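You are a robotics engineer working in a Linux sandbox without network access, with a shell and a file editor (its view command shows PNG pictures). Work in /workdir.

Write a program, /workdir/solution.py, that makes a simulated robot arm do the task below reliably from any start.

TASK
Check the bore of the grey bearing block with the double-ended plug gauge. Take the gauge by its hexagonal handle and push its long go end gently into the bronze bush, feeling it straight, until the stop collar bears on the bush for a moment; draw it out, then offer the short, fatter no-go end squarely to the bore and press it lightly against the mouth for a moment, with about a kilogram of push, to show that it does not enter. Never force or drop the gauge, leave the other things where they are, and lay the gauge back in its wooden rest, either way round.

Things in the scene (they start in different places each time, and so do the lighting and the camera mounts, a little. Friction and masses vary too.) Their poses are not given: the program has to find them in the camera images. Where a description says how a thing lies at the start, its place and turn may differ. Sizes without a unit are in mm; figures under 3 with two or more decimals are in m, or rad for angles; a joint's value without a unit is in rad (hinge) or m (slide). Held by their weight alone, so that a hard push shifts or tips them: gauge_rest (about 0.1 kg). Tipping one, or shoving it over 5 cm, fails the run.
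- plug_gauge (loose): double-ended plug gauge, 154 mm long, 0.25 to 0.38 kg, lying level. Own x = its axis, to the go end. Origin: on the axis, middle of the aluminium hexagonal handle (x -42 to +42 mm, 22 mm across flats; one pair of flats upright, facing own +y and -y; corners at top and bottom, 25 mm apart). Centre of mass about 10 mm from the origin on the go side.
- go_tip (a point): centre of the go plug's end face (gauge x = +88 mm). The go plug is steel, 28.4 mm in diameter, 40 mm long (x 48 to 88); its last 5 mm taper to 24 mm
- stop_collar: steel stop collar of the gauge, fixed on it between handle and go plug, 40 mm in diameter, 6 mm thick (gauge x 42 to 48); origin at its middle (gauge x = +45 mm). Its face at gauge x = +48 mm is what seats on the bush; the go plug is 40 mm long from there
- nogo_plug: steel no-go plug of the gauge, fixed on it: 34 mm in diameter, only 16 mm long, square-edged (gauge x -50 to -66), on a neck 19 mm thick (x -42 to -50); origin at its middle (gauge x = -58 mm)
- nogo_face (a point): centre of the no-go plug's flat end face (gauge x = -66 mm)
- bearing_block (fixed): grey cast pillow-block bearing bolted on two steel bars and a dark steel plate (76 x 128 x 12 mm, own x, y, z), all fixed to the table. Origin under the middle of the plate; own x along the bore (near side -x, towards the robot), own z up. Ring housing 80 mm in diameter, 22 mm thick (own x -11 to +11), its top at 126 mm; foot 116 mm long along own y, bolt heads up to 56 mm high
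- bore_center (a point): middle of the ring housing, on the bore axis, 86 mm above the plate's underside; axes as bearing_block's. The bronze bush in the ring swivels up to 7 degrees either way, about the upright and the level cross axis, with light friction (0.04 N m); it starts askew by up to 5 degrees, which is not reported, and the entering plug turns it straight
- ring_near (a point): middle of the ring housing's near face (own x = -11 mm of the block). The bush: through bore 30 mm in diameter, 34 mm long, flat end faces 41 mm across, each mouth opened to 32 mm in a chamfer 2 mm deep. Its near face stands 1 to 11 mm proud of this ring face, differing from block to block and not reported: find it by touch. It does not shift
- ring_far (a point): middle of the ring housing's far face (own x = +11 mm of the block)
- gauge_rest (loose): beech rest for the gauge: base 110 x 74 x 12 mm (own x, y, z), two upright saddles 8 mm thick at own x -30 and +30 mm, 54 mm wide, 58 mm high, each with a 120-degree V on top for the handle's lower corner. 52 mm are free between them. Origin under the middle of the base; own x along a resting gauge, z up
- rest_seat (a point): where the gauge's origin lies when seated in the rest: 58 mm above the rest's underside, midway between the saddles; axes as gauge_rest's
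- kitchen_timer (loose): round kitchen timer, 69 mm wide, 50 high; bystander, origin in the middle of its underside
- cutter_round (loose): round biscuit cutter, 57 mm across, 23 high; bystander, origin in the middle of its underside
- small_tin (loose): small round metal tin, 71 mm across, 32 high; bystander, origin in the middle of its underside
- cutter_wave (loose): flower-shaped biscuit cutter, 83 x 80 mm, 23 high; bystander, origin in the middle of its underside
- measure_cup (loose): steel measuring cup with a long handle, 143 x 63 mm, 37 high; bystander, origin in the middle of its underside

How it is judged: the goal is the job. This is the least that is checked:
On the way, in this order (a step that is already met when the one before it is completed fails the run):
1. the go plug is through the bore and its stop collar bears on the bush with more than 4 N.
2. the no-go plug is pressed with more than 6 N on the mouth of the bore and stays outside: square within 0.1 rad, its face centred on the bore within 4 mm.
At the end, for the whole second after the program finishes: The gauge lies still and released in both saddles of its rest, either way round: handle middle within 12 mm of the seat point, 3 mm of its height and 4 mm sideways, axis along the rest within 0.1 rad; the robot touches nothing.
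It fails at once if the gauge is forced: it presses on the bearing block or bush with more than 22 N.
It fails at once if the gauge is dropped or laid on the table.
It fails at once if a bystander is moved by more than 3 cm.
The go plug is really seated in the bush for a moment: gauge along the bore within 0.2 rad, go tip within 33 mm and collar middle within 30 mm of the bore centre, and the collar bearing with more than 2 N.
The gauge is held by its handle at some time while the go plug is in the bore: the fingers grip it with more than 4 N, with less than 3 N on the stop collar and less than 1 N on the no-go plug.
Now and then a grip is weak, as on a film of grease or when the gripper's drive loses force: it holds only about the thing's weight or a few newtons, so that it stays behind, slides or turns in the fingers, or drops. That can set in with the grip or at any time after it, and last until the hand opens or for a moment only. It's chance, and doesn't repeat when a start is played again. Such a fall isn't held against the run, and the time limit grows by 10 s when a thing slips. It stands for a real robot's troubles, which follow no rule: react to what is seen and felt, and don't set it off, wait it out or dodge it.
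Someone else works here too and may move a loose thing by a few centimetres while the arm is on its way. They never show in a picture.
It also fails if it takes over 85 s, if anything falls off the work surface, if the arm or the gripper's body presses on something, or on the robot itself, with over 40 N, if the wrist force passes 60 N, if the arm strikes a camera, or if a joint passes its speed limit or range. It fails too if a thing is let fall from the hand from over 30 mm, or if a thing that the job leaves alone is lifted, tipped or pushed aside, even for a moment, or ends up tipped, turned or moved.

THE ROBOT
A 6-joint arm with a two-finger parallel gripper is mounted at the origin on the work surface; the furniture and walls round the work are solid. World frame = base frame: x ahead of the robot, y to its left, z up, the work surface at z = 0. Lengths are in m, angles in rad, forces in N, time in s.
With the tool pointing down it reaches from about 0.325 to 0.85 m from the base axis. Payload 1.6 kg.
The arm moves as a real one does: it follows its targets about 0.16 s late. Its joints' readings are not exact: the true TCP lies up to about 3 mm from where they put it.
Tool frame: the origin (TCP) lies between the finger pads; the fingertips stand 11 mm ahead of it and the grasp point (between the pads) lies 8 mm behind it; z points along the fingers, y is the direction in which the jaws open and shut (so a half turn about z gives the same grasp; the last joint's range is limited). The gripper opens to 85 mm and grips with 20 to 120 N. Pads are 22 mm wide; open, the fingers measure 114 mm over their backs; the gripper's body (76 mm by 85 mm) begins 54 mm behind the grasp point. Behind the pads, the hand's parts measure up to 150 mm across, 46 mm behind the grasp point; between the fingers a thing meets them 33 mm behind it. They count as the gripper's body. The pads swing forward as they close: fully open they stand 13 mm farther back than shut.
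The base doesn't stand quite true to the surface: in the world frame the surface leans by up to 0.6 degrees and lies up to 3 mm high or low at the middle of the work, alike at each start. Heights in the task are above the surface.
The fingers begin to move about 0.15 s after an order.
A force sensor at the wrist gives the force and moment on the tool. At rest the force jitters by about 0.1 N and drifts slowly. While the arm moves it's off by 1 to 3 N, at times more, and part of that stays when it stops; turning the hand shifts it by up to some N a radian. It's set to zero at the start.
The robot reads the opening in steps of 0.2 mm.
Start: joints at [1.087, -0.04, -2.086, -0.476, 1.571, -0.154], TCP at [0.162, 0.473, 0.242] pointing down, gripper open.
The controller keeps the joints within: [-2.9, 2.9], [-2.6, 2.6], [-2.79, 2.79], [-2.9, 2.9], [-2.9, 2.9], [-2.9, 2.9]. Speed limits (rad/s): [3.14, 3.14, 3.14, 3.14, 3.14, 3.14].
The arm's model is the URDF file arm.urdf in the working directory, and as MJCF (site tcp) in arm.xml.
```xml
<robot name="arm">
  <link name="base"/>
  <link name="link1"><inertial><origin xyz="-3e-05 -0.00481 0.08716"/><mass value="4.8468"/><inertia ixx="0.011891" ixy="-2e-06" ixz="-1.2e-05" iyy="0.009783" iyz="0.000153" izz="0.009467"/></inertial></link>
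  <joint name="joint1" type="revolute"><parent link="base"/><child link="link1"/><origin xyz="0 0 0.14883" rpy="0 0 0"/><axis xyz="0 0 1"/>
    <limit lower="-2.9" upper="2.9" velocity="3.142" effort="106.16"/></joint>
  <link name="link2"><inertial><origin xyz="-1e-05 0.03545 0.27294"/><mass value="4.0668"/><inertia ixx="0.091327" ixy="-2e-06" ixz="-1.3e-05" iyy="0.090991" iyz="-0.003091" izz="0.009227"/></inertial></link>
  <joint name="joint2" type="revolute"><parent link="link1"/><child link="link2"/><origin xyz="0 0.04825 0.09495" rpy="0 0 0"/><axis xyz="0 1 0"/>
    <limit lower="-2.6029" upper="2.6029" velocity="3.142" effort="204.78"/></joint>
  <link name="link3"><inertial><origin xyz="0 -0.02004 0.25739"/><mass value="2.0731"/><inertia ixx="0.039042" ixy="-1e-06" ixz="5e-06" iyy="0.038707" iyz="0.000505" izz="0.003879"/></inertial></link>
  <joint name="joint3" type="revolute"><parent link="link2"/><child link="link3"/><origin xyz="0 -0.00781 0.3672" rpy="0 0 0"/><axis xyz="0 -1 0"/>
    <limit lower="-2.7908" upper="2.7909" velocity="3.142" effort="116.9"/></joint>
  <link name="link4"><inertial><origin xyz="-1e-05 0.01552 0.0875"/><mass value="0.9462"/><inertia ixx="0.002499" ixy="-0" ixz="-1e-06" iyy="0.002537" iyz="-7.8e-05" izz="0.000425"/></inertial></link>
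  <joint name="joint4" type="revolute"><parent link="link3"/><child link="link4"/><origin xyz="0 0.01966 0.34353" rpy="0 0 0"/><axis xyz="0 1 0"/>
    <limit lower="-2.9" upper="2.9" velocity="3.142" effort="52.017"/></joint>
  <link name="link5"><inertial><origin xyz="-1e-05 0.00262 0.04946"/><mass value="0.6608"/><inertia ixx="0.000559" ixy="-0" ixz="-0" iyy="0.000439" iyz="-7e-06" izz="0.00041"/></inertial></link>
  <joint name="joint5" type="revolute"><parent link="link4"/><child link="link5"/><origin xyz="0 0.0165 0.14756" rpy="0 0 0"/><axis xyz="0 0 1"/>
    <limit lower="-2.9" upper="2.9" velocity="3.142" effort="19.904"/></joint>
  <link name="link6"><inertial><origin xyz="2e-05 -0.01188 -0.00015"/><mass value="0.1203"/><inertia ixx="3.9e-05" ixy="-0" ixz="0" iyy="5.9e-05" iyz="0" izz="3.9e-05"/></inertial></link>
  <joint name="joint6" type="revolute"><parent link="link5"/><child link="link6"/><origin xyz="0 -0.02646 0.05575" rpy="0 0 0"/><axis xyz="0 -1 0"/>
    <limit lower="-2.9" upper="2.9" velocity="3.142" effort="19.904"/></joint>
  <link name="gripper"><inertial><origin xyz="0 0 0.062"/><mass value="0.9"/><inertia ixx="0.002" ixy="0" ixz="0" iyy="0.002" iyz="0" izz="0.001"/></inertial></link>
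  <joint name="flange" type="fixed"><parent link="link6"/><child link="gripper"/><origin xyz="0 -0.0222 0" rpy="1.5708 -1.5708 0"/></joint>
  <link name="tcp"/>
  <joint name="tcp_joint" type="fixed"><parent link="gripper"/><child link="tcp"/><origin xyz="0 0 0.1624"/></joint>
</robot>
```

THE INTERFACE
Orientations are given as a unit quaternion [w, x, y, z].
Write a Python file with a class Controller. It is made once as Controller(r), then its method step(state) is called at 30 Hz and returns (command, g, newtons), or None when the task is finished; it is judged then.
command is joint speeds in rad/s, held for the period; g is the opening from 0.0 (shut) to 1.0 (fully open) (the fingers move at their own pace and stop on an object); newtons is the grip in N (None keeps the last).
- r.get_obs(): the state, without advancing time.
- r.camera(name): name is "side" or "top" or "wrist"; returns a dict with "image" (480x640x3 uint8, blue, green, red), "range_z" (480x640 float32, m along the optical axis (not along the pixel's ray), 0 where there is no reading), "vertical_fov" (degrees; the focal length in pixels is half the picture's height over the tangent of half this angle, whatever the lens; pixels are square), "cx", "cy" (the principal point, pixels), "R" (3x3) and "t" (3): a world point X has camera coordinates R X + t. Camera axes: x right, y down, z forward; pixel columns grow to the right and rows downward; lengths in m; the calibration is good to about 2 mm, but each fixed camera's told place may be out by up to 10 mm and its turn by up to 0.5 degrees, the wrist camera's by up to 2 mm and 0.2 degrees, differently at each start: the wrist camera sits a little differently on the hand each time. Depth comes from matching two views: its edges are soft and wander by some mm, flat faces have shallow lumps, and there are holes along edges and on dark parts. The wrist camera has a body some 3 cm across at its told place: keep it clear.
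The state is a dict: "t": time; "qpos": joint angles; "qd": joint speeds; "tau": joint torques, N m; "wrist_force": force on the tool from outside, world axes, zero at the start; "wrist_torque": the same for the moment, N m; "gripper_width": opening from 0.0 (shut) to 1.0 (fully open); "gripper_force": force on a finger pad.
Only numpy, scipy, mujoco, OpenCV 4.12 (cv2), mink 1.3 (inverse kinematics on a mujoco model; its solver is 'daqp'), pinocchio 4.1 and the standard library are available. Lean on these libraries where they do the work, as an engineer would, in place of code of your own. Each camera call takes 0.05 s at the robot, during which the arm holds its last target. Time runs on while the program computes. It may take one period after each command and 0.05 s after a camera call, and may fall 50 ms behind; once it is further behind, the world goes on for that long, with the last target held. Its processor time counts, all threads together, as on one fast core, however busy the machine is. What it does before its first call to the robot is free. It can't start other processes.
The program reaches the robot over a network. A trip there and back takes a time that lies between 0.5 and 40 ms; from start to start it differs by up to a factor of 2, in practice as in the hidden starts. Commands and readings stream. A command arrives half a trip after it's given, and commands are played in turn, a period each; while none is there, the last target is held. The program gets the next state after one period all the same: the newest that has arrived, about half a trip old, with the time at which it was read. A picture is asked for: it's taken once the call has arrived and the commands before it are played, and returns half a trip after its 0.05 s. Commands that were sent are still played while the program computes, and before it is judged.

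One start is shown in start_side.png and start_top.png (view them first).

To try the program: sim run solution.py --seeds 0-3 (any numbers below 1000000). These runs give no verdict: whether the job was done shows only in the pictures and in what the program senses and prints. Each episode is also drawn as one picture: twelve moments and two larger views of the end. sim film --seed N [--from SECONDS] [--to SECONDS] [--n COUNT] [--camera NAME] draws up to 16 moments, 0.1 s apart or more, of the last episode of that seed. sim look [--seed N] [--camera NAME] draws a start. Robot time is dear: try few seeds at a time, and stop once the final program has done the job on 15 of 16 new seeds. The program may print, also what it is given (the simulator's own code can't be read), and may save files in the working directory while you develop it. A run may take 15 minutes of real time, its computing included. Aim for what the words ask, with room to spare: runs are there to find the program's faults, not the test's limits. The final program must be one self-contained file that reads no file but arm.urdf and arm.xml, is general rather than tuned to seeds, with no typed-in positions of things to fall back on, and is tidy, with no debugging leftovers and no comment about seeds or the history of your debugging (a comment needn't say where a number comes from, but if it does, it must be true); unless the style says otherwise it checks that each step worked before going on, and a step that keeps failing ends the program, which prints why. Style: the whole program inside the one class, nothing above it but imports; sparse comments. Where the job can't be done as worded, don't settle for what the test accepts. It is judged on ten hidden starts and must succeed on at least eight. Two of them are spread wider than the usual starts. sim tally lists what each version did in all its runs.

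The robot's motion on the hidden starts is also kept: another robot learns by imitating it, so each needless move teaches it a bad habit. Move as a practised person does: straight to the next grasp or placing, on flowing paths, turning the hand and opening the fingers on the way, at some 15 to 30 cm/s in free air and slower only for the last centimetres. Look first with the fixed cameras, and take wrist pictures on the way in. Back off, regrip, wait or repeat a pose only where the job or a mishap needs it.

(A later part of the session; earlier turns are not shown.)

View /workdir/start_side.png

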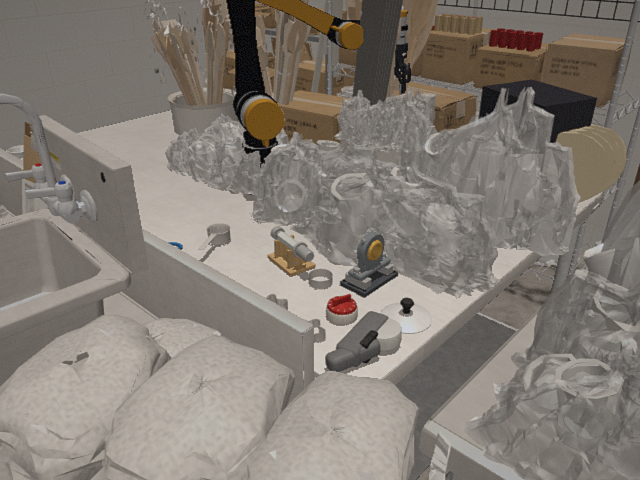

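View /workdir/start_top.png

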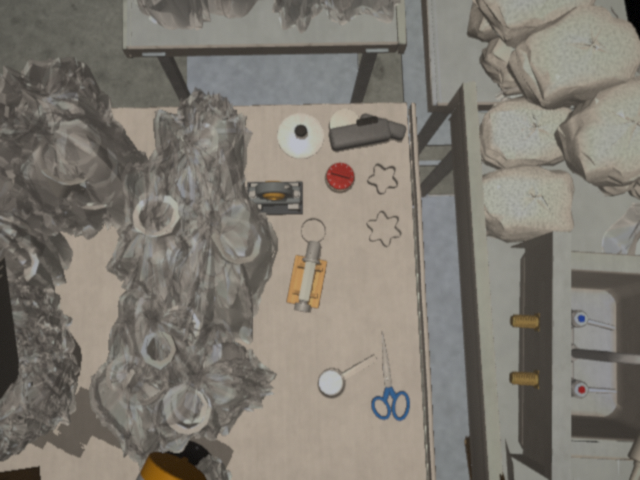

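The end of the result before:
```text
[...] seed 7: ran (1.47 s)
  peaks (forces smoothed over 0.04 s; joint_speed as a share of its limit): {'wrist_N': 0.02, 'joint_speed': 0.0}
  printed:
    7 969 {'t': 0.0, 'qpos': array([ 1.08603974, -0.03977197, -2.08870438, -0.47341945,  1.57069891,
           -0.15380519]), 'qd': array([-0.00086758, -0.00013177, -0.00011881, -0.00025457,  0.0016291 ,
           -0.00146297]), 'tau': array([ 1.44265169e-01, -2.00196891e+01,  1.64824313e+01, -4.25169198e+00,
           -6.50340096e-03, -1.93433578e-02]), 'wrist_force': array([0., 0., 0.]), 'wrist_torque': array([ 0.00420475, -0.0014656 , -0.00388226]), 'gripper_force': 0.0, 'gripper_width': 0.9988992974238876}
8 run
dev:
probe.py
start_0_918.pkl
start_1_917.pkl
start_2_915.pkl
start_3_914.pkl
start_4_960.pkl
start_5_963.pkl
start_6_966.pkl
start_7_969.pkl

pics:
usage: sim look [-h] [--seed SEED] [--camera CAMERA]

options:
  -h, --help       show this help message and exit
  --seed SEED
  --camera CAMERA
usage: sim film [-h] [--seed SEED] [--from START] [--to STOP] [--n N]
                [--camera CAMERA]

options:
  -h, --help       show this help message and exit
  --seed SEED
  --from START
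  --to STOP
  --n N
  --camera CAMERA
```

```bash
cd /workdir/dev; mv start_1_917.pkl s0.pkl; mv start_3_914.pkl s1.pkl; mv start_2_915.pkl s2.pkl; mv start_0_918.pkl s3.pkl; for i in 4 5 6 7; do mv start_${i}_*.pkl s$i.pkl; done
cat > v.py <<'E'
import pickle,cv2,numpy as np
np.set_printoptions(precision=4,suppress=True)
D=[pickle.load(open(f's{i}.pkl','rb')) for i in range(8)]
for d in D[:3]:
  for n in ('side','top','wrist'):
    c=d[n]; print(n,c['vertical_fov'],c['cx'],c['cy'],-c['R'].T@c['t'],c['R'].ravel(),c.keys())
for n in ('top','side'):
  cv2.imwrite(n+'.png',np.vstack([np.hstack([D[i*3+j][n]['image'] if i*3+j<8 else D[0]['wrist']['image'] for j in range(3)]) for i in range(3)]))
E
python v.py
```

View /workdir/dev/top.png

View /workdir/dev/side.png

```text
side 46.049848762615255 317.6123184012173 245.47547168347367 [ 1.2805 -1.1057  0.7102] [ 0.7211  0.6928 -0.0081  0.3253 -0.349  -0.8788 -0.6117  0.6311 -0.477 ] dict_keys(['image', 'range_z', 'vertical_fov', 'cx', 'cy', 'R', 't'])
top 43.22020956978255 306.650645752022 242.12183866290428 [ 0.3192 -0.2595  1.3841] [-0.0002 -1.     -0.0033 -0.9896  0.0007 -0.1437  0.1437  0.0033 -0.9896] dict_keys(['image', 'range_z', 'vertical_fov', 'cx', 'cy', 'R', 't'])
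wrist 62.9781462402242 315.5138040424406 237.85121227439834 [0.2053 0.5267 0.3729] [ 0.9462 -0.3236 -0.0009 -0.3118 -0.9123  0.2654 -0.0867 -0.2509 -0.9641] dict_keys(['image', 'range_z', 'vertical_fov', 'cx', 'cy', 'R', 't'])
side 46.049848762615255 317.6123184012173 245.47547168347367 [ 1.2979 -1.1012  0.7341] [ 0.7084  0.7058 -0.0019  0.3538 -0.3574 -0.8643 -0.6107  0.6116 -0.5029] dict_keys(['image', 'range_z', 'vertical_fov', 'cx', 'cy', 'R', 't'])
top 43.22020956978255 306.650645752022 242.12183866290428 [ 0.3141 -0.2687  1.3764] [-0.0191 -0.9998 -0.0033 -0.9926  0.0193 -0.1196  0.1197  0.001  -0.9928] dict_keys(['image', 'range_z', 'vertical_fov', 'cx', 'cy', 'R', 't'])
wrist 62.9781462402242 315.5138040424406 237.85121227439834 [0.2053 0.5267 0.3729] [ 0.9462 -0.3236 -0.0009 -0.3118 -0.9123  0.2654 -0.0867 -0.2509 -0.9641] dict_keys(['image', 'range_z', 'vertical_fov', 'cx', 'cy', 'R', 't'])
side 46.049848762615255 317.6123184012173 245.47547168347367 [ 1.3042 -1.1038  0.7299] [ 0.7283  0.6852  0.0004  0.3306 -0.3509 -0.8761 -0.6002  0.6382 -0.4821] dict_keys(['image', 'range_z', 'vertical_fov', 'cx', 'cy', 'R', 't'])
top 43.22020956978255 306.650645752022 242.12183866290428 [ 0.3036 -0.2783  1.4096] [-0.0298 -0.9995 -0.0131 -0.9894  0.0313 -0.1416  0.1419  0.0087 -0.9898] dict_keys(['image', 'range_z', 'vertical_fov', 'cx', 'cy', 'R', 't'])
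wrist 62.9781462402242 315.5138040424406 237.85121227439834 [0.2053 0.5267 0.3729] [ 0.9462 -0.3236 -0.0009 -0.3118 -0.9123  0.2654 -0.0867 -0.2509 -0.9641] dict_keys(['image', 'range_z', 'vertical_fov', 'cx', 'cy', 'R', 't'])
```

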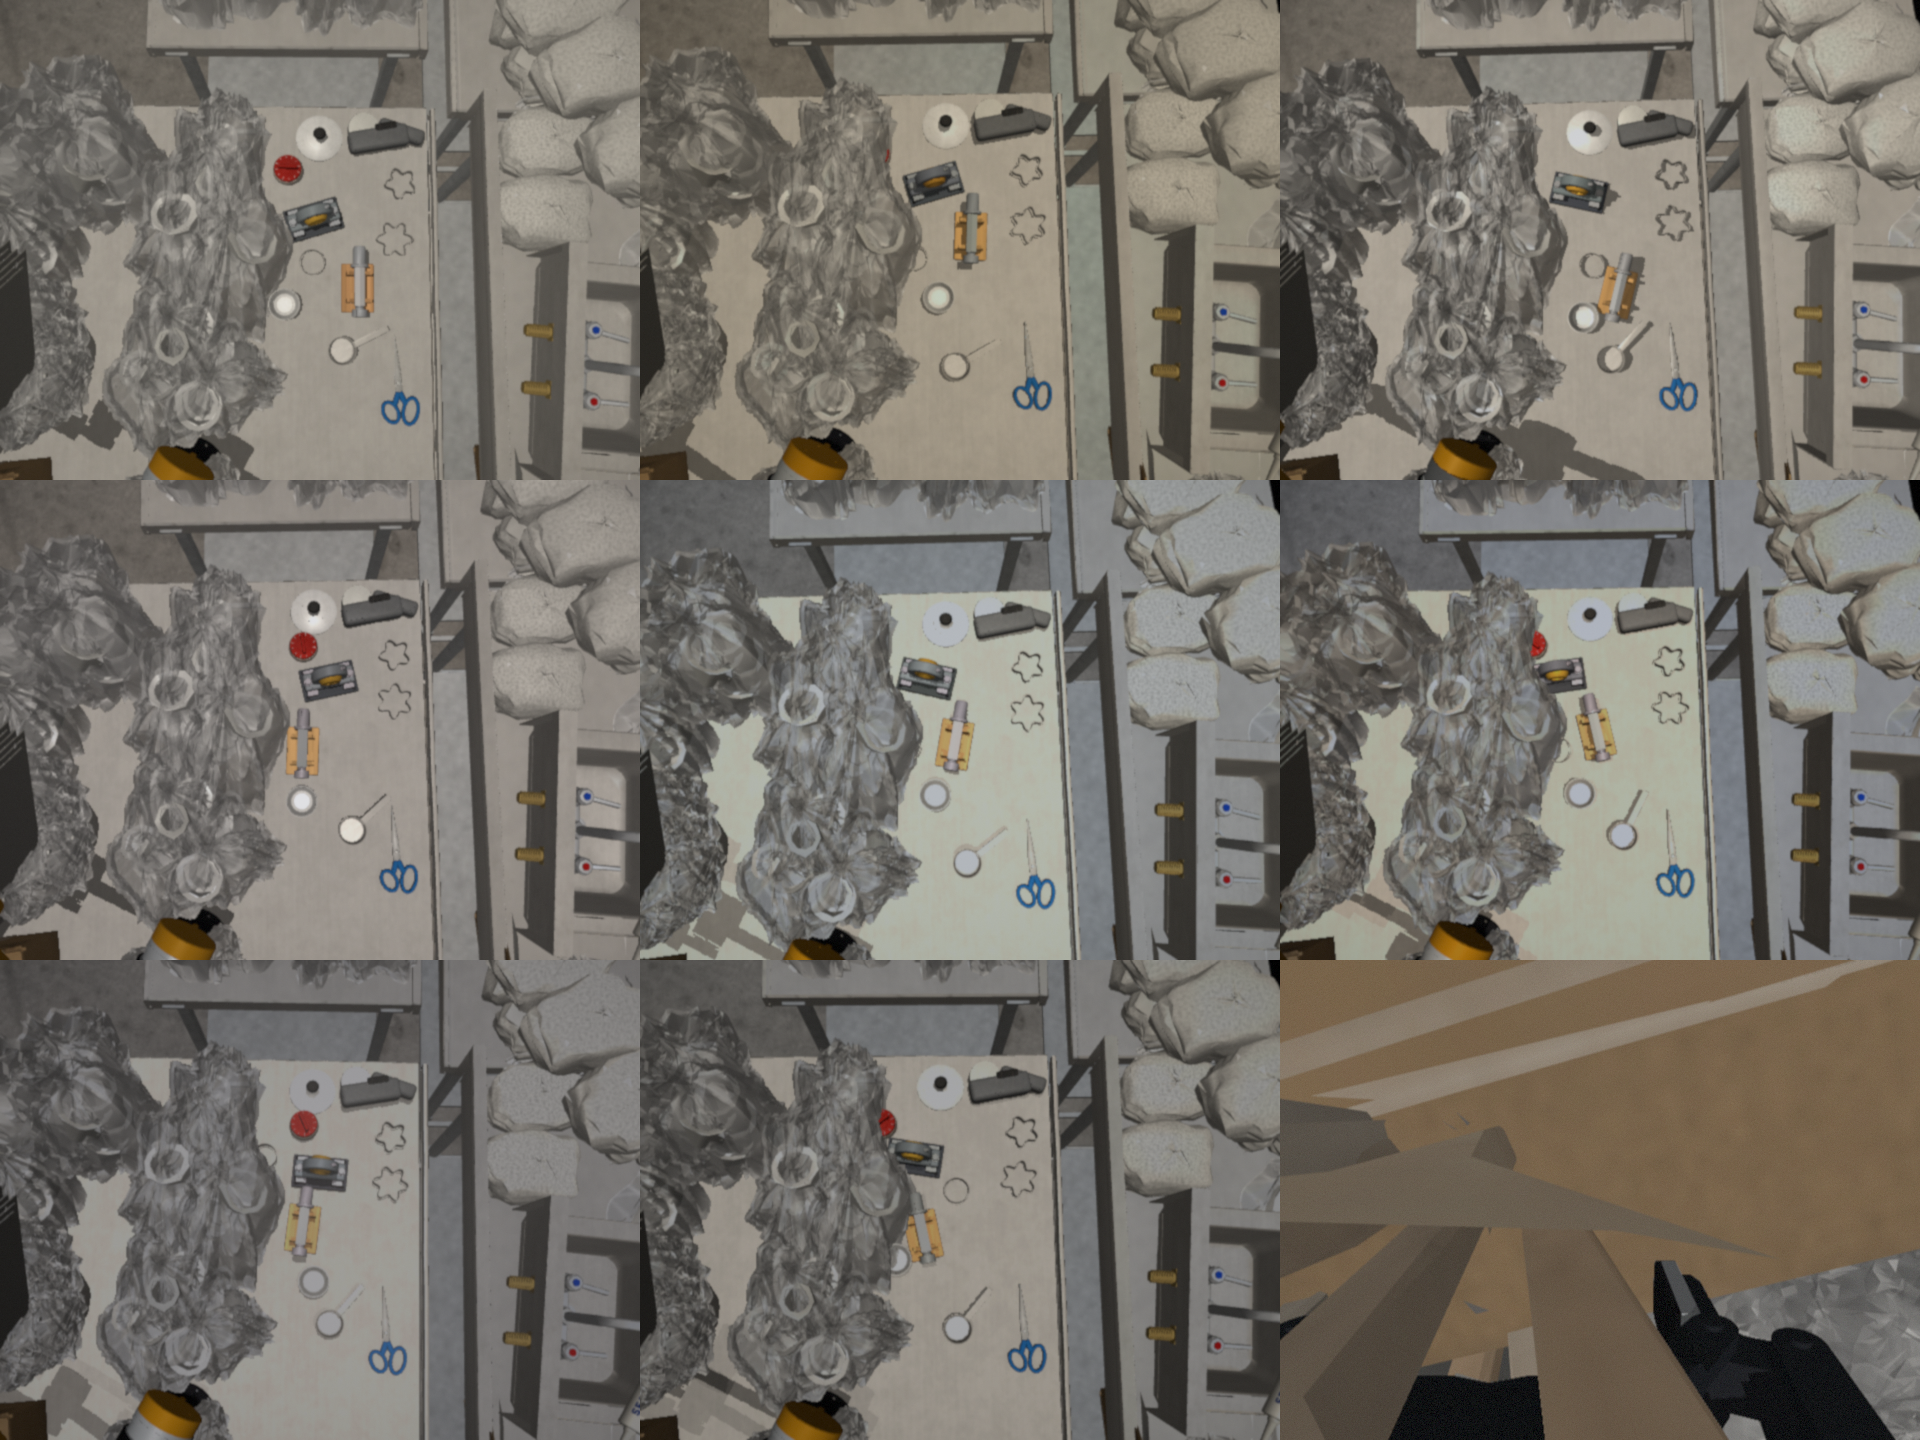

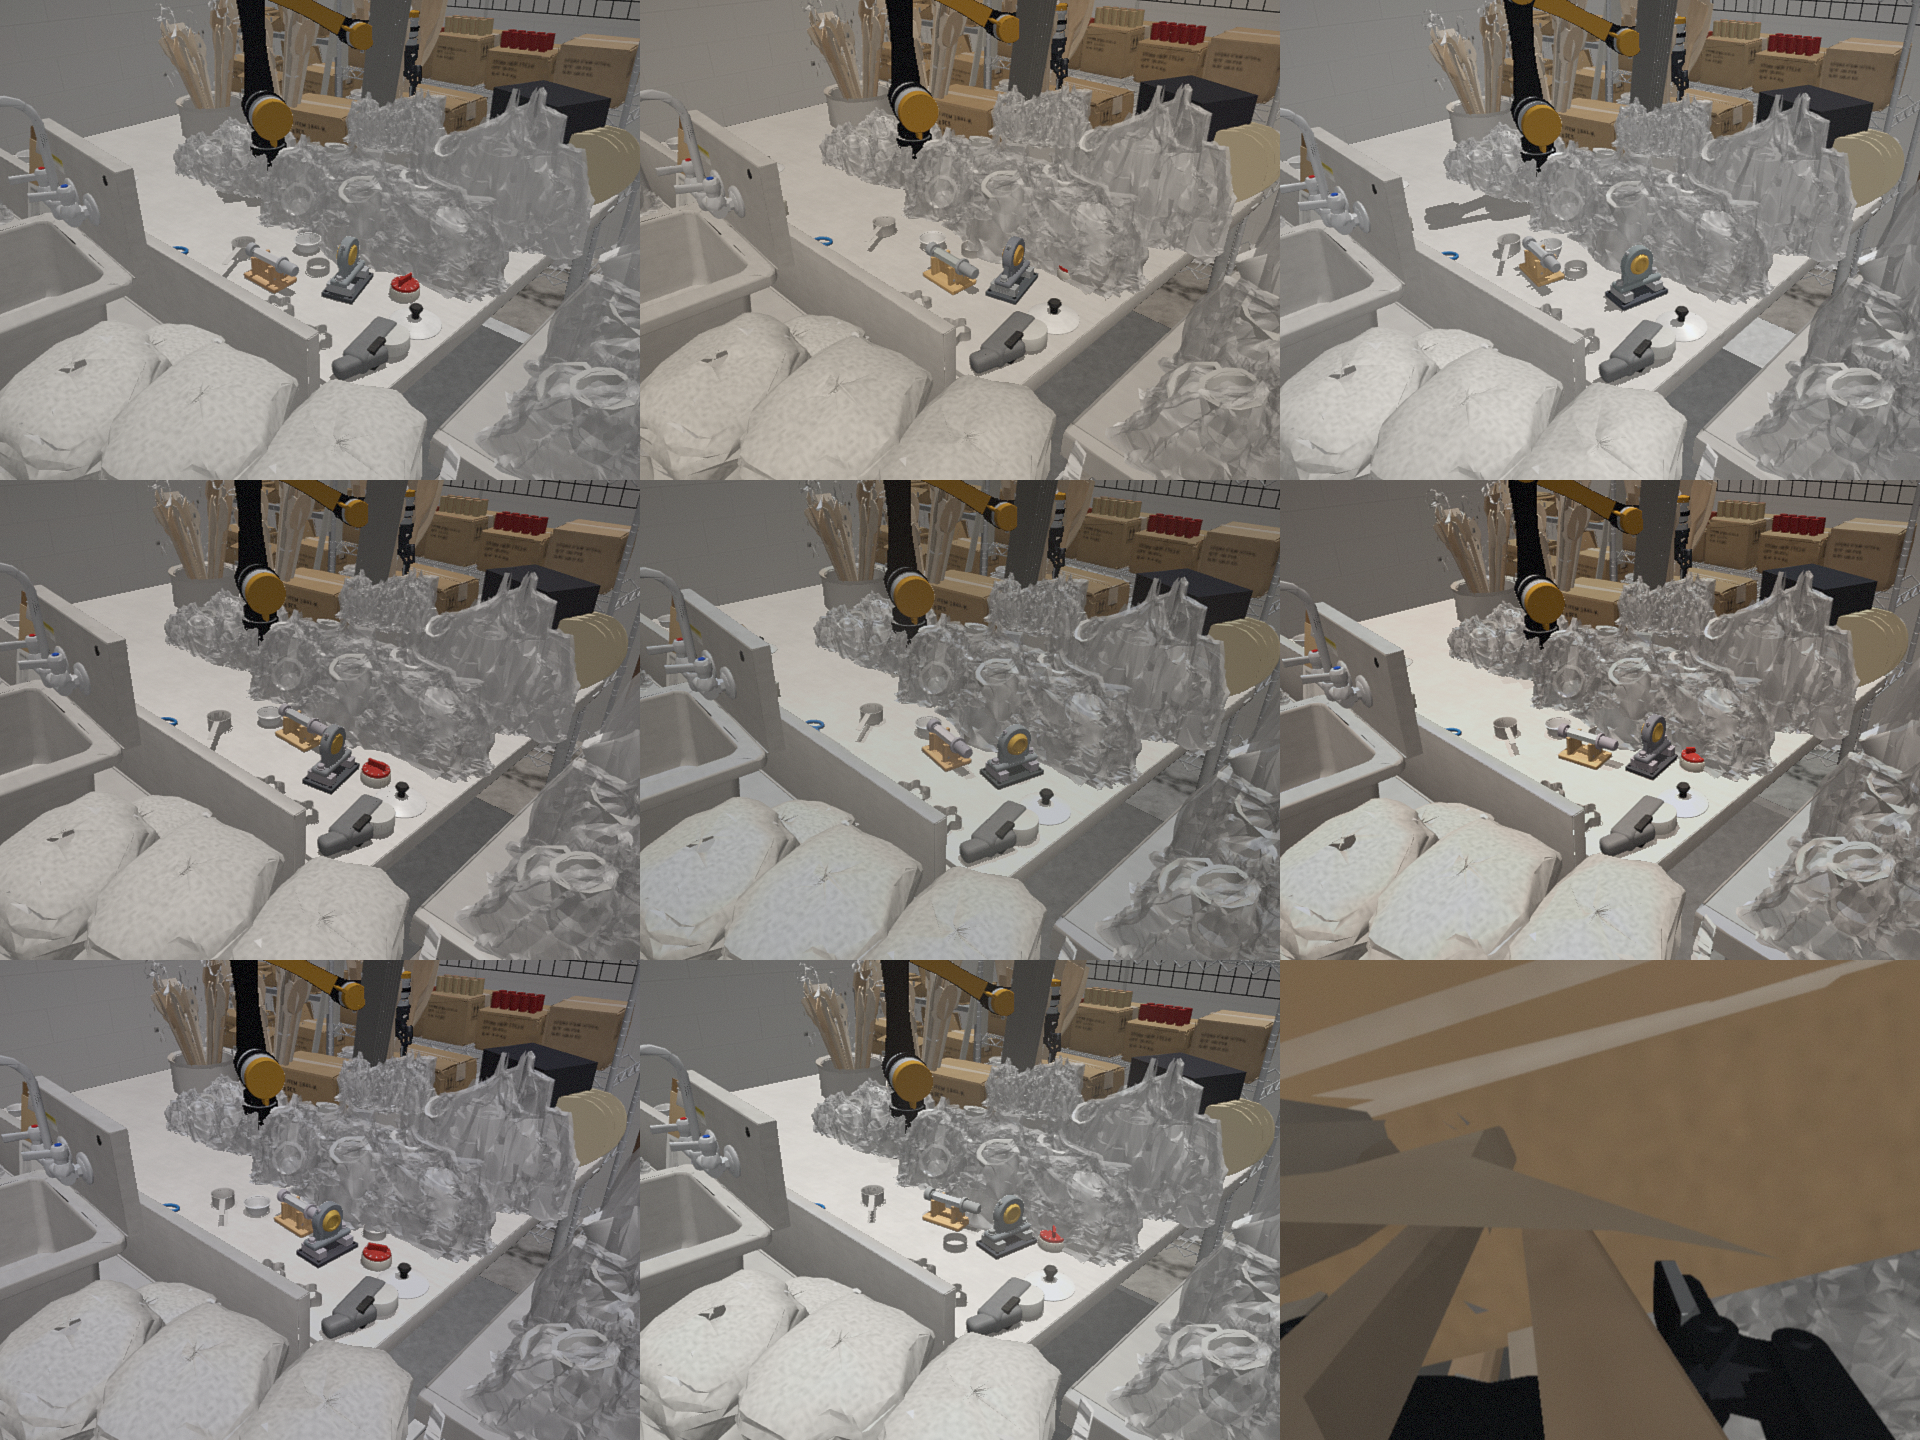

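```bash
cd /workdir/dev; python -c "import matplotlib; print(matplotlib.__version__)"; cat > u.py <<'E'
import pickle,cv2,numpy as np
np.set_printoptions(precision=4,suppress=True,linewidth=160)
def cloud(c):
    f=240/np.tan(np.radians(c['vertical_fov'])/2); z=c['range_z']
    v,u=np.mgrid[:480,:640]
    P=np.stack([(u-c['cx'])*z/f,(v-c['cy'])*z/f,z],-1)
    return (P-c['t'])@c['R'], z>0
E
cat > h.py <<'E'
from u import *
H=np.full((500,500),-0.1)
for i in range(8):
  d=pickle.load(open(f's{i}.pkl','rb'))
  for n in ('side','top','wrist'):
    P,ok=cloud(d[n]); P=P[ok]; P=P[P[:,2]<1.0]
    r=((1.2-P[:,0])/.004).astype(int); c=((1.0-P[:,1])/.004).astype(int)
    k=(r>=0)&(r<500)&(c>=0)&(c<500)
    np.maximum.at(H,(r[k],c[k]),P[k,2])
im=cv2.applyColorMap(np.clip(H/0.6*255,0,255).astype(np.uint8),cv2.COLORMAP_TURBO); im[H<-.05]=0
im=cv2.resize(im,None,fx=2.5,fy=2.5,interpolation=cv2.INTER_NEAREST)
for x in np.arange(-.6,1.2,.1):
  for y in np.arange(-.9,1,.1):
    r=int((1.2-x)/.004);c=int((1-y)/.004)
    cv2.putText(im,'%d'%(100*H[max(r-12,0):r+13,max(c-12,0):c+13].max()),(int(c*2.5)-8,int(r*2.5)+4),0,.4,(255,255,255))
cv2.circle(im,(625,750),10,(255,0,255),2)
cv2.imwrite('h.png',im)
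d=pickle.load(open(f's0.pkl','rb'))
o=[]
for n,a,b in (('side',.8,2.5),('top',1.0,1.5),('wrist',0,.5)):
  o.append(cv2.applyColorMap(np.clip((d[n]['range_z']-a)/(b-a)*255,0,255).astype(np.uint8),cv2.COLORMAP_TURBO))
cv2.imwrite('d.png',np.hstack(o)); z=d['wrist']['range_z'];print(z[z>0].min())
E
python h.py
```

View /workdir/dev/h.png

View /workdir/dev/d.png

```text
0.05000002
Traceback (most recent call last):
  File "<string>", line 1, in <module>
    import matplotlib; print(matplotlib.__version__)
    ^^^^^^^^^^^^^^^^^
ModuleNotFoundError: No module named 'matplotlib'
```

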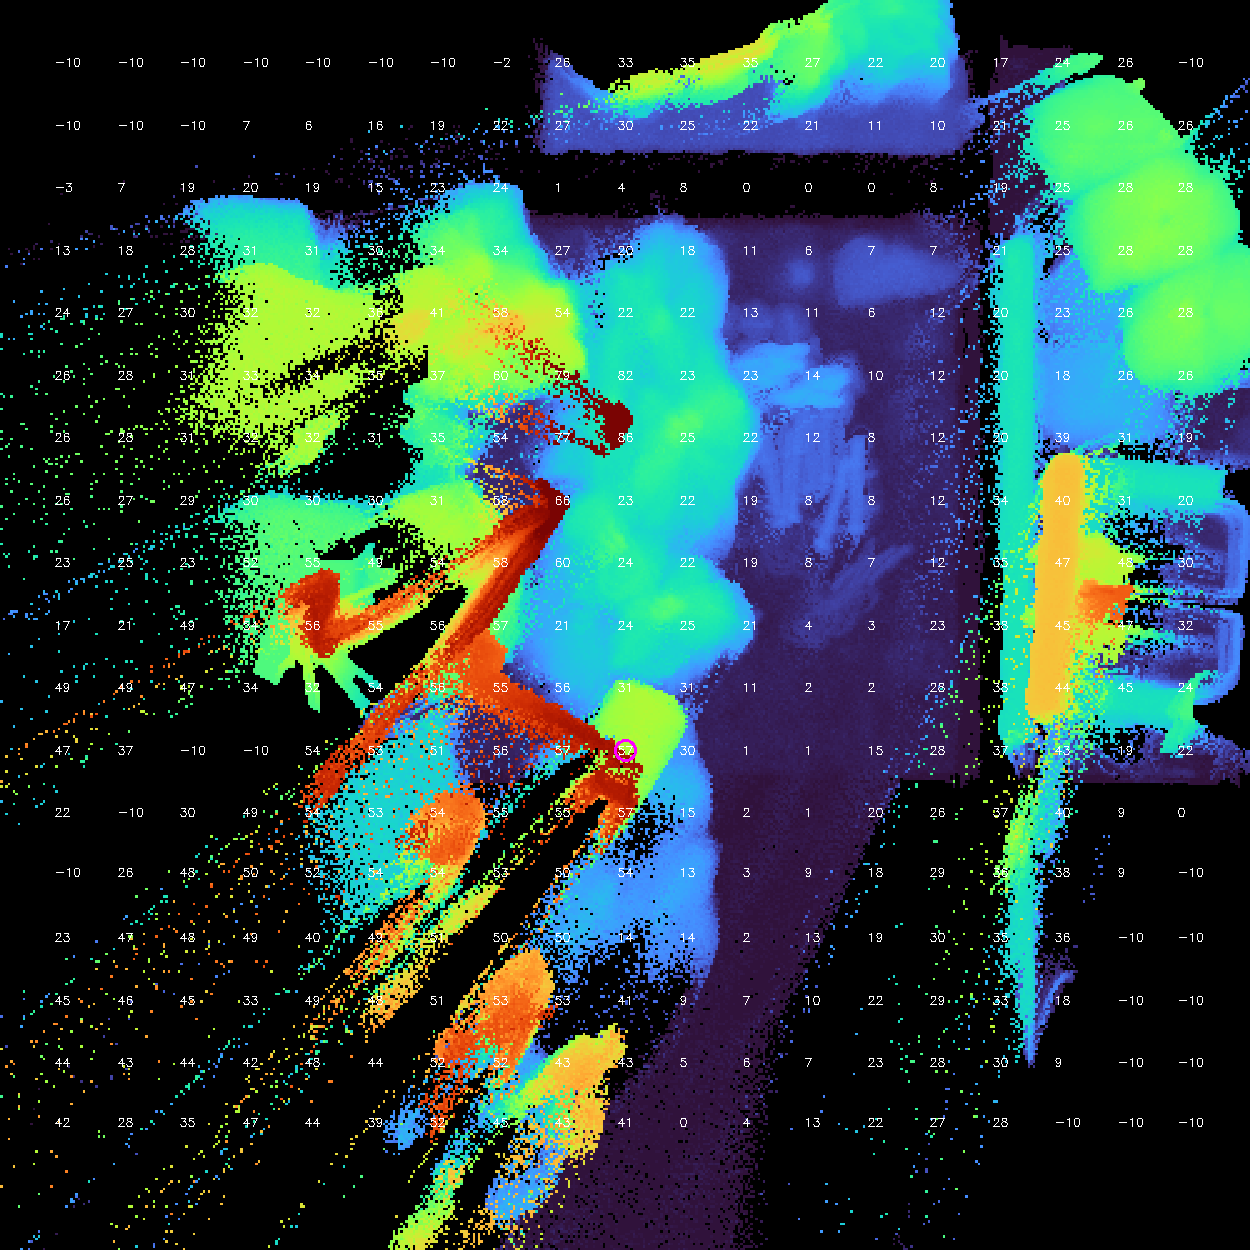

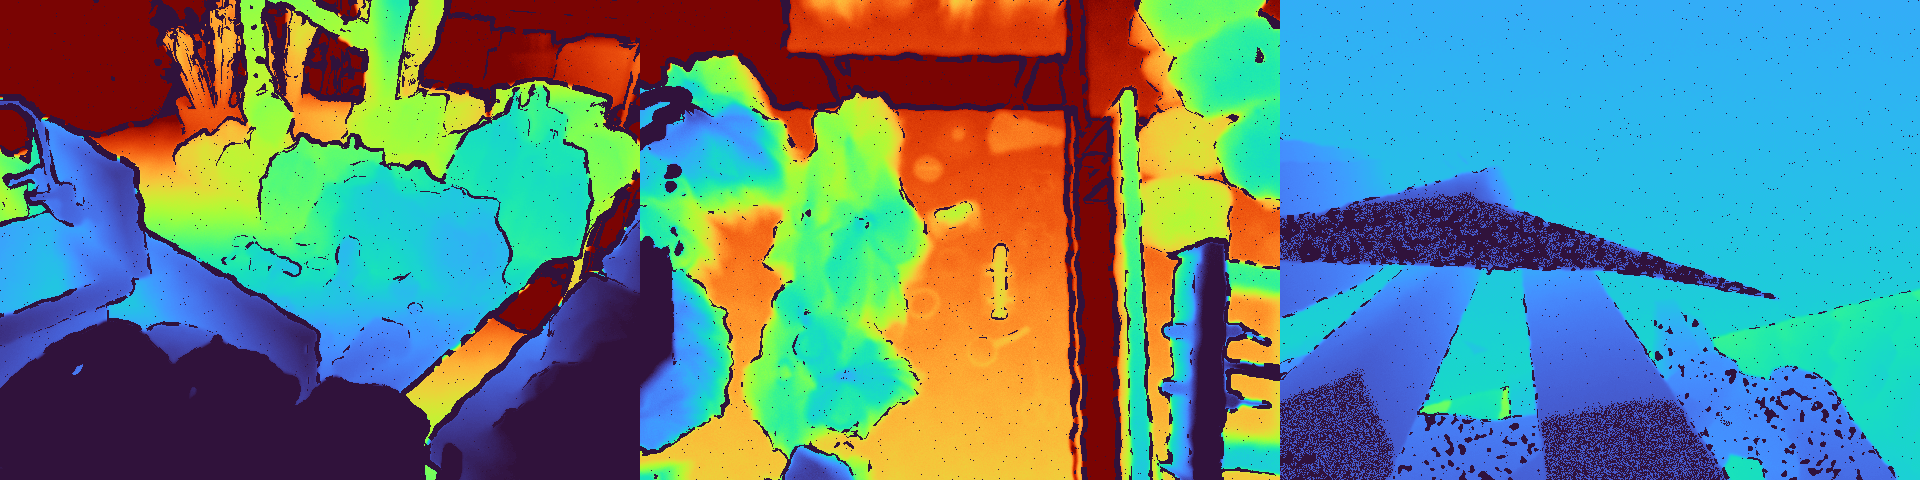

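```bash
cd /workdir/dev; cat > h2.py <<'E'
from u import *
d=pickle.load(open(f's0.pkl','rb'))
P,ok=cloud(d['side'])
for v in (5,30,60,85):
  for u in (350,372,385,398,412): print(u,v,P[v,u],ok[v,u])
for i in range(8):
  d=pickle.load(open(f's{i}.pkl','rb'))
  P,ok=cloud(d['top']); k=ok&(P[...,2]>.5)&(P[...,1]>-.3); v,u=np.nonzero(k)
  if k.sum(): print(i,k.sum(),u.min(),u.max(),v.min(),v.max(),P[k].min(0),P[k].max(0))
d=pickle.load(open(f's0.pkl','rb'))
P,ok=cloud(d['wrist'])
for u,v in ((200,220),(350,260),(300,400),(80,400),(50,170),(300,70),(400,150),(400,340),(600,380),(200,450)): print(u,v,P[v,u],ok[v,u])
cv2.imwrite('z.png',cv2.resize(d['side']['image'][:240,200:520],None,fx=4,fy=4,interpolation=cv2.INTER_CUBIC))
E
python h2.py; cd ..; sim look --seed 0; ls pics
```

View /workdir/dev/z.png

```text
350 5 [ 1.2805 -1.1057  0.7102] False
372 5 [0.1834 0.2585 0.5433] True
385 5 [0.307  0.1583 0.5581] True
398 5 [0.3725 0.1259 0.5645] True
412 5 [ 1.2805 -1.1057  0.7102] False
350 30 [0.1325 0.2234 0.4752] True
372 30 [0.1947 0.2483 0.4781] True
385 30 [0.2991 0.1735 0.4947] True
398 30 [0.3503 0.1621 0.5003] True
412 30 [0.1913 0.4523 0.457 ] True
350 60 [ 1.2805 -1.1057  0.7102] False
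372 60 [0.1803 0.2714 0.3896] True
385 60 [0.2884 0.1937 0.4132] True
398 60 [0.3103 0.2244 0.4116] True
412 60 [ 1.2805 -1.1057  0.7102] False
350 85 [-1.0682  1.6231 -0.0969] True
372 85 [0.1696 0.2893 0.311 ] True
385 85 [0.2754 0.2163 0.339 ] True
398 85 [ 1.2805 -1.1057  0.7102] False
412 85 [0.2021 0.4577 0.2877] True
0 2825 0 44 91 346 [ 0.2966 -0.0075  0.5   ] [0.6613 0.185  0.8602]
1 1006 0 17 90 325 [0.3084 0.0009 0.5002] [0.5452 0.1732 0.8434]
2 2510 0 37 93 346 [ 0.292  -0.0068  0.5001] [0.6741 0.1892 0.8656]
3 2515 0 35 97 348 [ 0.2825 -0.0108  0.5   ] [0.635  0.1791 0.8566]
4 951 0 18 109 342 [ 0.3176 -0.0048  0.5001] [0.6245 0.1643 0.8343]
5 2479 0 42 90 344 [ 0.2902 -0.0082  0.5002] [0.6809 0.1866 0.85  ]
6 1601 0 35 81 318 [ 0.2999 -0.008   0.5   ] [0.6541 0.1781 0.8558]
7 521 0 17 88 319 [ 0.3243 -0.0083  0.5003] [0.643  0.1631 0.8436]
200 220 [0.1876 0.521  0.3237] True
350 260 [0.2053 0.5267 0.3729] False
300 400 [0.1924 0.4954 0.3295] True
80 400 [0.2053 0.5267 0.3729] False
50 170 [0.1396 0.539  0.2745] True
300 70 [0.2064 0.5451 0.2434] True
400 150 [0.2289 0.5121 0.244 ] True
400 340 [0.2092 0.4662 0.2759] True
600 380 [0.2784 0.4041 0.2426] True
200 450 [0.1676 0.4809 0.3151] True
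picture: /workdir/pics/look_1.png
look_1.png
```

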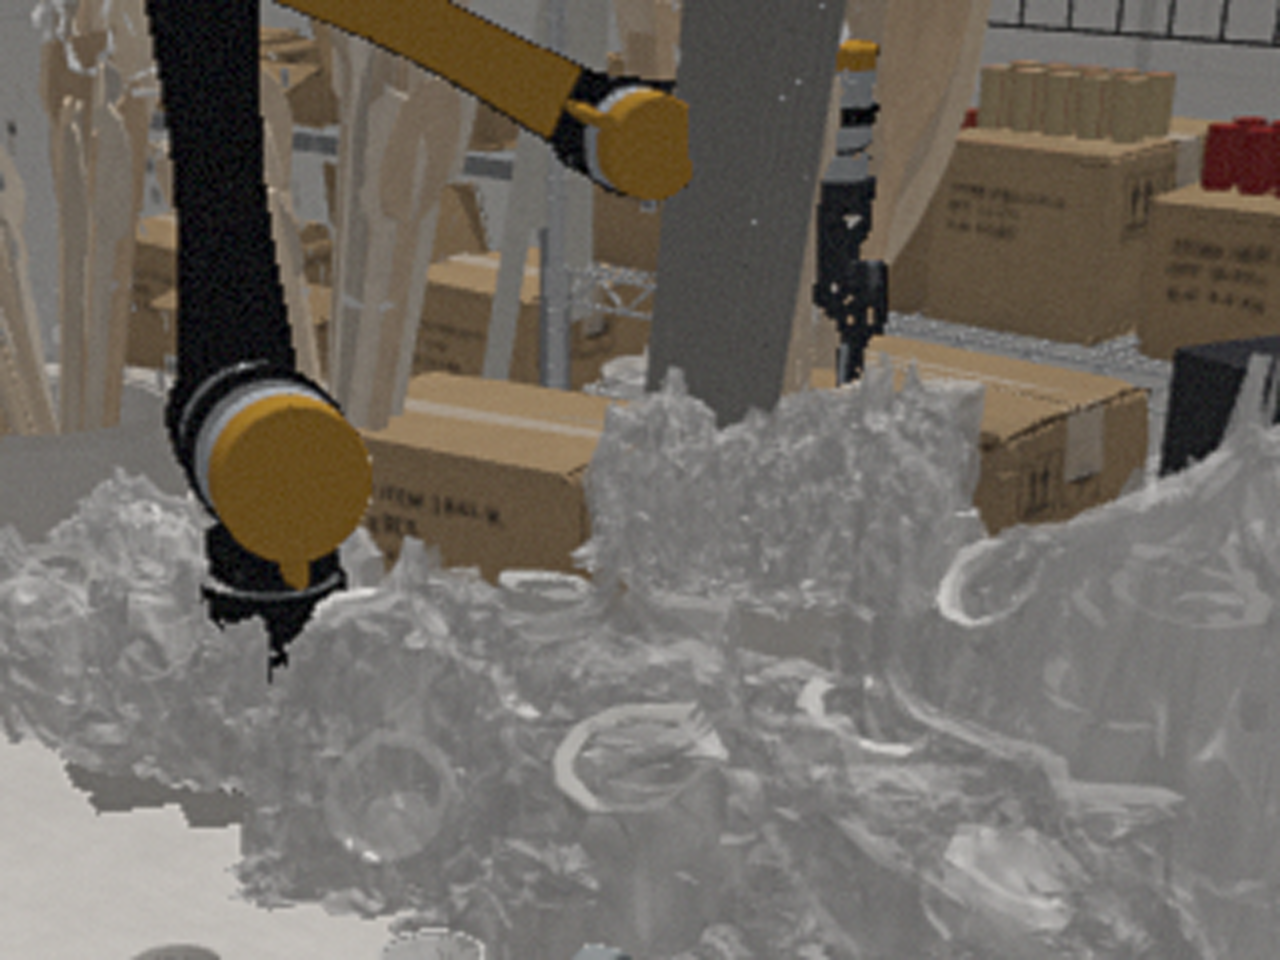

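```bash
cd /workdir/dev; cat > c.py <<'E'
from u import *
rows=[]
for i in range(8):
  d=pickle.load(open(f's{i}.pkl','rb')); row=[]
  for n in ('top','side'):
    c=d[n];P,ok=cloud(c); hsv=cv2.cvtColor(c['image'],cv2.COLOR_BGR2HSV)
    r=np.hypot(P[...,0],P[...,1])
    k=ok&(abs(P[...,2])<.02)&(P[...,0]>.2)&(P[...,0]<.8)&(P[...,1]<-.2)&(P[...,1]>-.5)
    Q=P[k];A=np.c_[Q[:,:2]-[.5,-.3],np.ones(len(Q))];w=np.ones(len(Q),bool)
    for _ in range(5):
      p=np.linalg.lstsq(A[w],Q[w,2],rcond=None)[0];e=Q[:,2]-A@p;w=abs(e)<.004
    print(i,n,'plane',p,e[w].std(),'table hsv',np.median(hsv[k],0))
    m=ok&(hsv[...,0]>8)&(hsv[...,0]<32)&(hsv[...,1]>75)&(P[...,2]<.13)&(P[...,2]>-.02)&(r>.25)&(r<.9)
    N,L,S,C=cv2.connectedComponentsWithStats(m.astype(np.uint8))
    for j in range(1,N):
      if S[j,4]>12: print('   ',S[j,4],np.median(P[L==j],0),np.median(hsv[L==j],0))
    if i in(0,5,6,7):
      sl=(slice(160,330),slice(230,400)) if n=='top' else (slice(170,340),slice(230,400))
      h=cv2.applyColorMap(np.clip(P[...,2]/.15*255,0,255).astype(np.uint8),cv2.COLORMAP_TURBO);h[~ok]=0
      row+=[c['image'][sl],h[sl]]
  if row: rows.append(np.hstack(row))
cv2.imwrite('z.png',cv2.resize(np.vstack(rows),None,fx=2,fy=2,interpolation=cv2.INTER_CUBIC))
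E
python c.py
```

View /workdir/dev/z.png

```text
0 top plane [0.0079 0.0057 0.0087] 0.0021325276630817292 table hsv [ 19.  27. 158.]
    183 [ 0.554  -0.2751  0.1017] [ 20. 175. 106.]
    582 [ 0.411  -0.3448  0.0215] [ 15. 130. 161.]
    361 [ 0.4063 -0.3959  0.0292] [ 15. 130. 162.]
    787 [0.0393 0.3071 0.0734] [ 17. 118.  56.]
0 side plane [-0.0022  0.0064  0.0055] 0.002087274938327282 table hsv [ 17.  12. 197.]
    474 [-0.054   0.2843  0.1134] [17. 95. 94.]
    133 [ 0.5749 -0.2675  0.0912] [ 20. 149. 117.]
    905 [ 0.4189 -0.3831  0.0164] [ 15. 106. 114.]
1 top plane [0.0078 0.0144 0.0064] 0.00213406143765973 table hsv [ 19.  43. 163.]
    166 [ 0.5966 -0.2447  0.1106] [ 18.  181.   86.5]
    562 [ 0.4934 -0.2968  0.0193] [ 17. 144. 139.]
    459 [ 0.4885 -0.3467  0.0198] [ 17. 144. 169.]
    914 [0.0232 0.307  0.0714] [ 17. 130.  54.]
    14 [0.015  0.3361 0.1177] [ 17.  129.5  86.5]
1 side plane [0.0072 0.0004 0.0025] 0.0019760284835116894 table hsv [ 17.  25. 187.]
    642 [-0.0478  0.2792  0.1056] [ 16. 106. 110.]
    164 [ 0.6427 -0.2562  0.092 ] [ 18.  159.5 117.5]
    931 [ 0.5171 -0.3552  0.0157] [ 17. 118. 135.]
2 top plane [0.0137 0.0058 0.0104] 0.0021590889103760363 table hsv [ 19.  32. 163.]
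    161 [ 0.6072 -0.2474  0.1032] [ 19. 183. 122.]
    528 [ 0.391  -0.3083  0.0216] [ 16. 137. 176.]
    460 [ 0.3756 -0.3558  0.0228] [ 16.  137.  103.5]
    773 [0.0348 0.3017 0.0734] [ 17. 125.  41.]
2 side plane [ 0.018   0.0142 -0.0016] 0.002020837343702056 table hsv [ 18.  11. 208.]
    727 [-0.0603  0.2888  0.1034] [ 17.  94. 107.]
    716 [ 0.4081 -0.3475  0.0093] [ 17. 108. 130.]
    285 [ 0.6289 -0.2483  0.0845] [ 20. 151. 135.]
3 top plane [0.0078 0.0025 0.0075] 0.002156963863510149 table hsv [ 15.  23. 158.]
    159 [ 0.5743 -0.3226  0.1136] [ 19. 178. 101.]
    453 [ 0.4299 -0.2346  0.0211] [ 16. 125. 184.]
    490 [ 0.4274 -0.2842  0.0211] [ 16. 125. 181.]
    954 [0.0254 0.2904 0.072 ] [ 16. 117.  48.]
3 side plane [ 0.0208  0.0291 -0.0056] 0.002038360029004271 table hsv [ 15.  14. 199.]
    15 [-0.3091  0.6408  0.102 ] [ 17.  95. 151.]
    850 [-0.0488  0.2959  0.0987] [16. 98. 85.]
    797 [ 0.4428 -0.2618  0.0052] [ 17. 106. 108.]
    179 [ 0.6059 -0.3025  0.0779] [ 20. 154.  94.]
4 top plane [ 0.0077  0.0073 -0.0042] 0.0021328059540199284 table hsv [ 36.  18. 182.]
    35 [ 0.6429 -0.246   0.0821] [ 19. 135. 152.]
    98 [ 0.6119 -0.2299  0.0797] [ 20.  169.5  83. ]
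    478 [ 0.4717 -0.2677  0.0116] [ 19. 121. 179.]
    468 [ 0.4621 -0.3159  0.0119] [ 20.  114.  175.5]
    108 [0.0317 0.3138 0.0328] [ 17.  120.5  40. ]
4 side plane [0.0108 0.0101 0.002 ] 0.001999866564571494 table hsv [ 33.  11. 191.]
    602 [-0.0617  0.2761  0.108 ] [16. 95. 86.]
    789 [ 0.4925 -0.3198  0.0185] [ 16.  94. 115.]
    328 [ 0.641  -0.2467  0.0936] [ 19. 134. 109.]
5 top plane [0.0081 0.0088 0.0013] 0.0021410768695200913 table hsv [ 32.  25. 175.]
    217 [ 0.6027 -0.2069  0.0929] [ 20. 188. 127.]
    394 [ 0.4805 -0.3174  0.0178] [ 21. 116. 173.]
    496 [ 0.4729 -0.2687  0.0149] [ 19. 124. 153.]
    624 [0.0327 0.2966 0.0761] [ 16. 134.  40.]
    27 [0.0333 0.39   0.0359] [ 16. 120.  36.]
5 side plane [0.0126 0.0148 0.0073] 0.002010650370447331 table hsv [ 33.  12. 214.]
    537 [-0.0606  0.2737  0.1092] [ 15. 109.  92.]
    170 [ 0.6201 -0.1999  0.0902] [ 19. 163. 106.]
    917 [ 0.4814 -0.3086  0.0186] [ 17. 113. 125.]
6 top plane [0.0093 0.0027 0.0095] 0.0021380124536142723 table hsv [ 19.  16. 157.]
    31 [ 0.5812 -0.3081  0.1013] [ 19. 114. 127.]
    86 [ 0.5511 -0.3065  0.0956] [ 18. 113.  85.]
    420 [ 0.4342 -0.2455  0.0232] [ 21.  99. 155.]
    456 [ 0.4273 -0.2937  0.027 ] [ 19. 102. 154.]
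    924 [0.0163 0.2887 0.0825] [ 16. 127.  37.]
6 side plane [0.0196 0.012  0.0019] 0.00202752791239717 table hsv [ 12.   7. 193.]
    711 [-0.0406  0.2875  0.1032] [16. 97. 93.]
    708 [ 0.4486 -0.2769  0.0153] [ 16. 106. 122.]
    305 [ 0.5849 -0.2976  0.0874] [ 20. 152. 117.]
7 top plane [0.0148 0.0094 0.0061] 0.002113168020798082 table hsv [ 18.  25. 154.]
    13 [ 0.6196 -0.2185  0.0753] [ 19.  85. 114.]
    145 [ 0.5826 -0.2176  0.0949] [ 20. 183.  86.]
    505 [ 0.4235 -0.2609  0.0198] [ 17. 130. 162.]
    410 [ 0.4058 -0.2155  0.0217] [ 17. 132. 157.]
    637 [0.0317 0.2936 0.0688] [ 17. 131.  34.]
7 side plane [0.0073 0.0062 0.0056] 0.002037997551274782 table hsv [ 19.   9. 221.]
    404 [-0.0497  0.2783  0.1127] [17. 82. 95.]
    780 [ 0.421  -0.2535  0.0176] [ 17.  98. 119.]
    259 [ 0.6026 -0.2202  0.0906] [ 20. 112. 117.]
```

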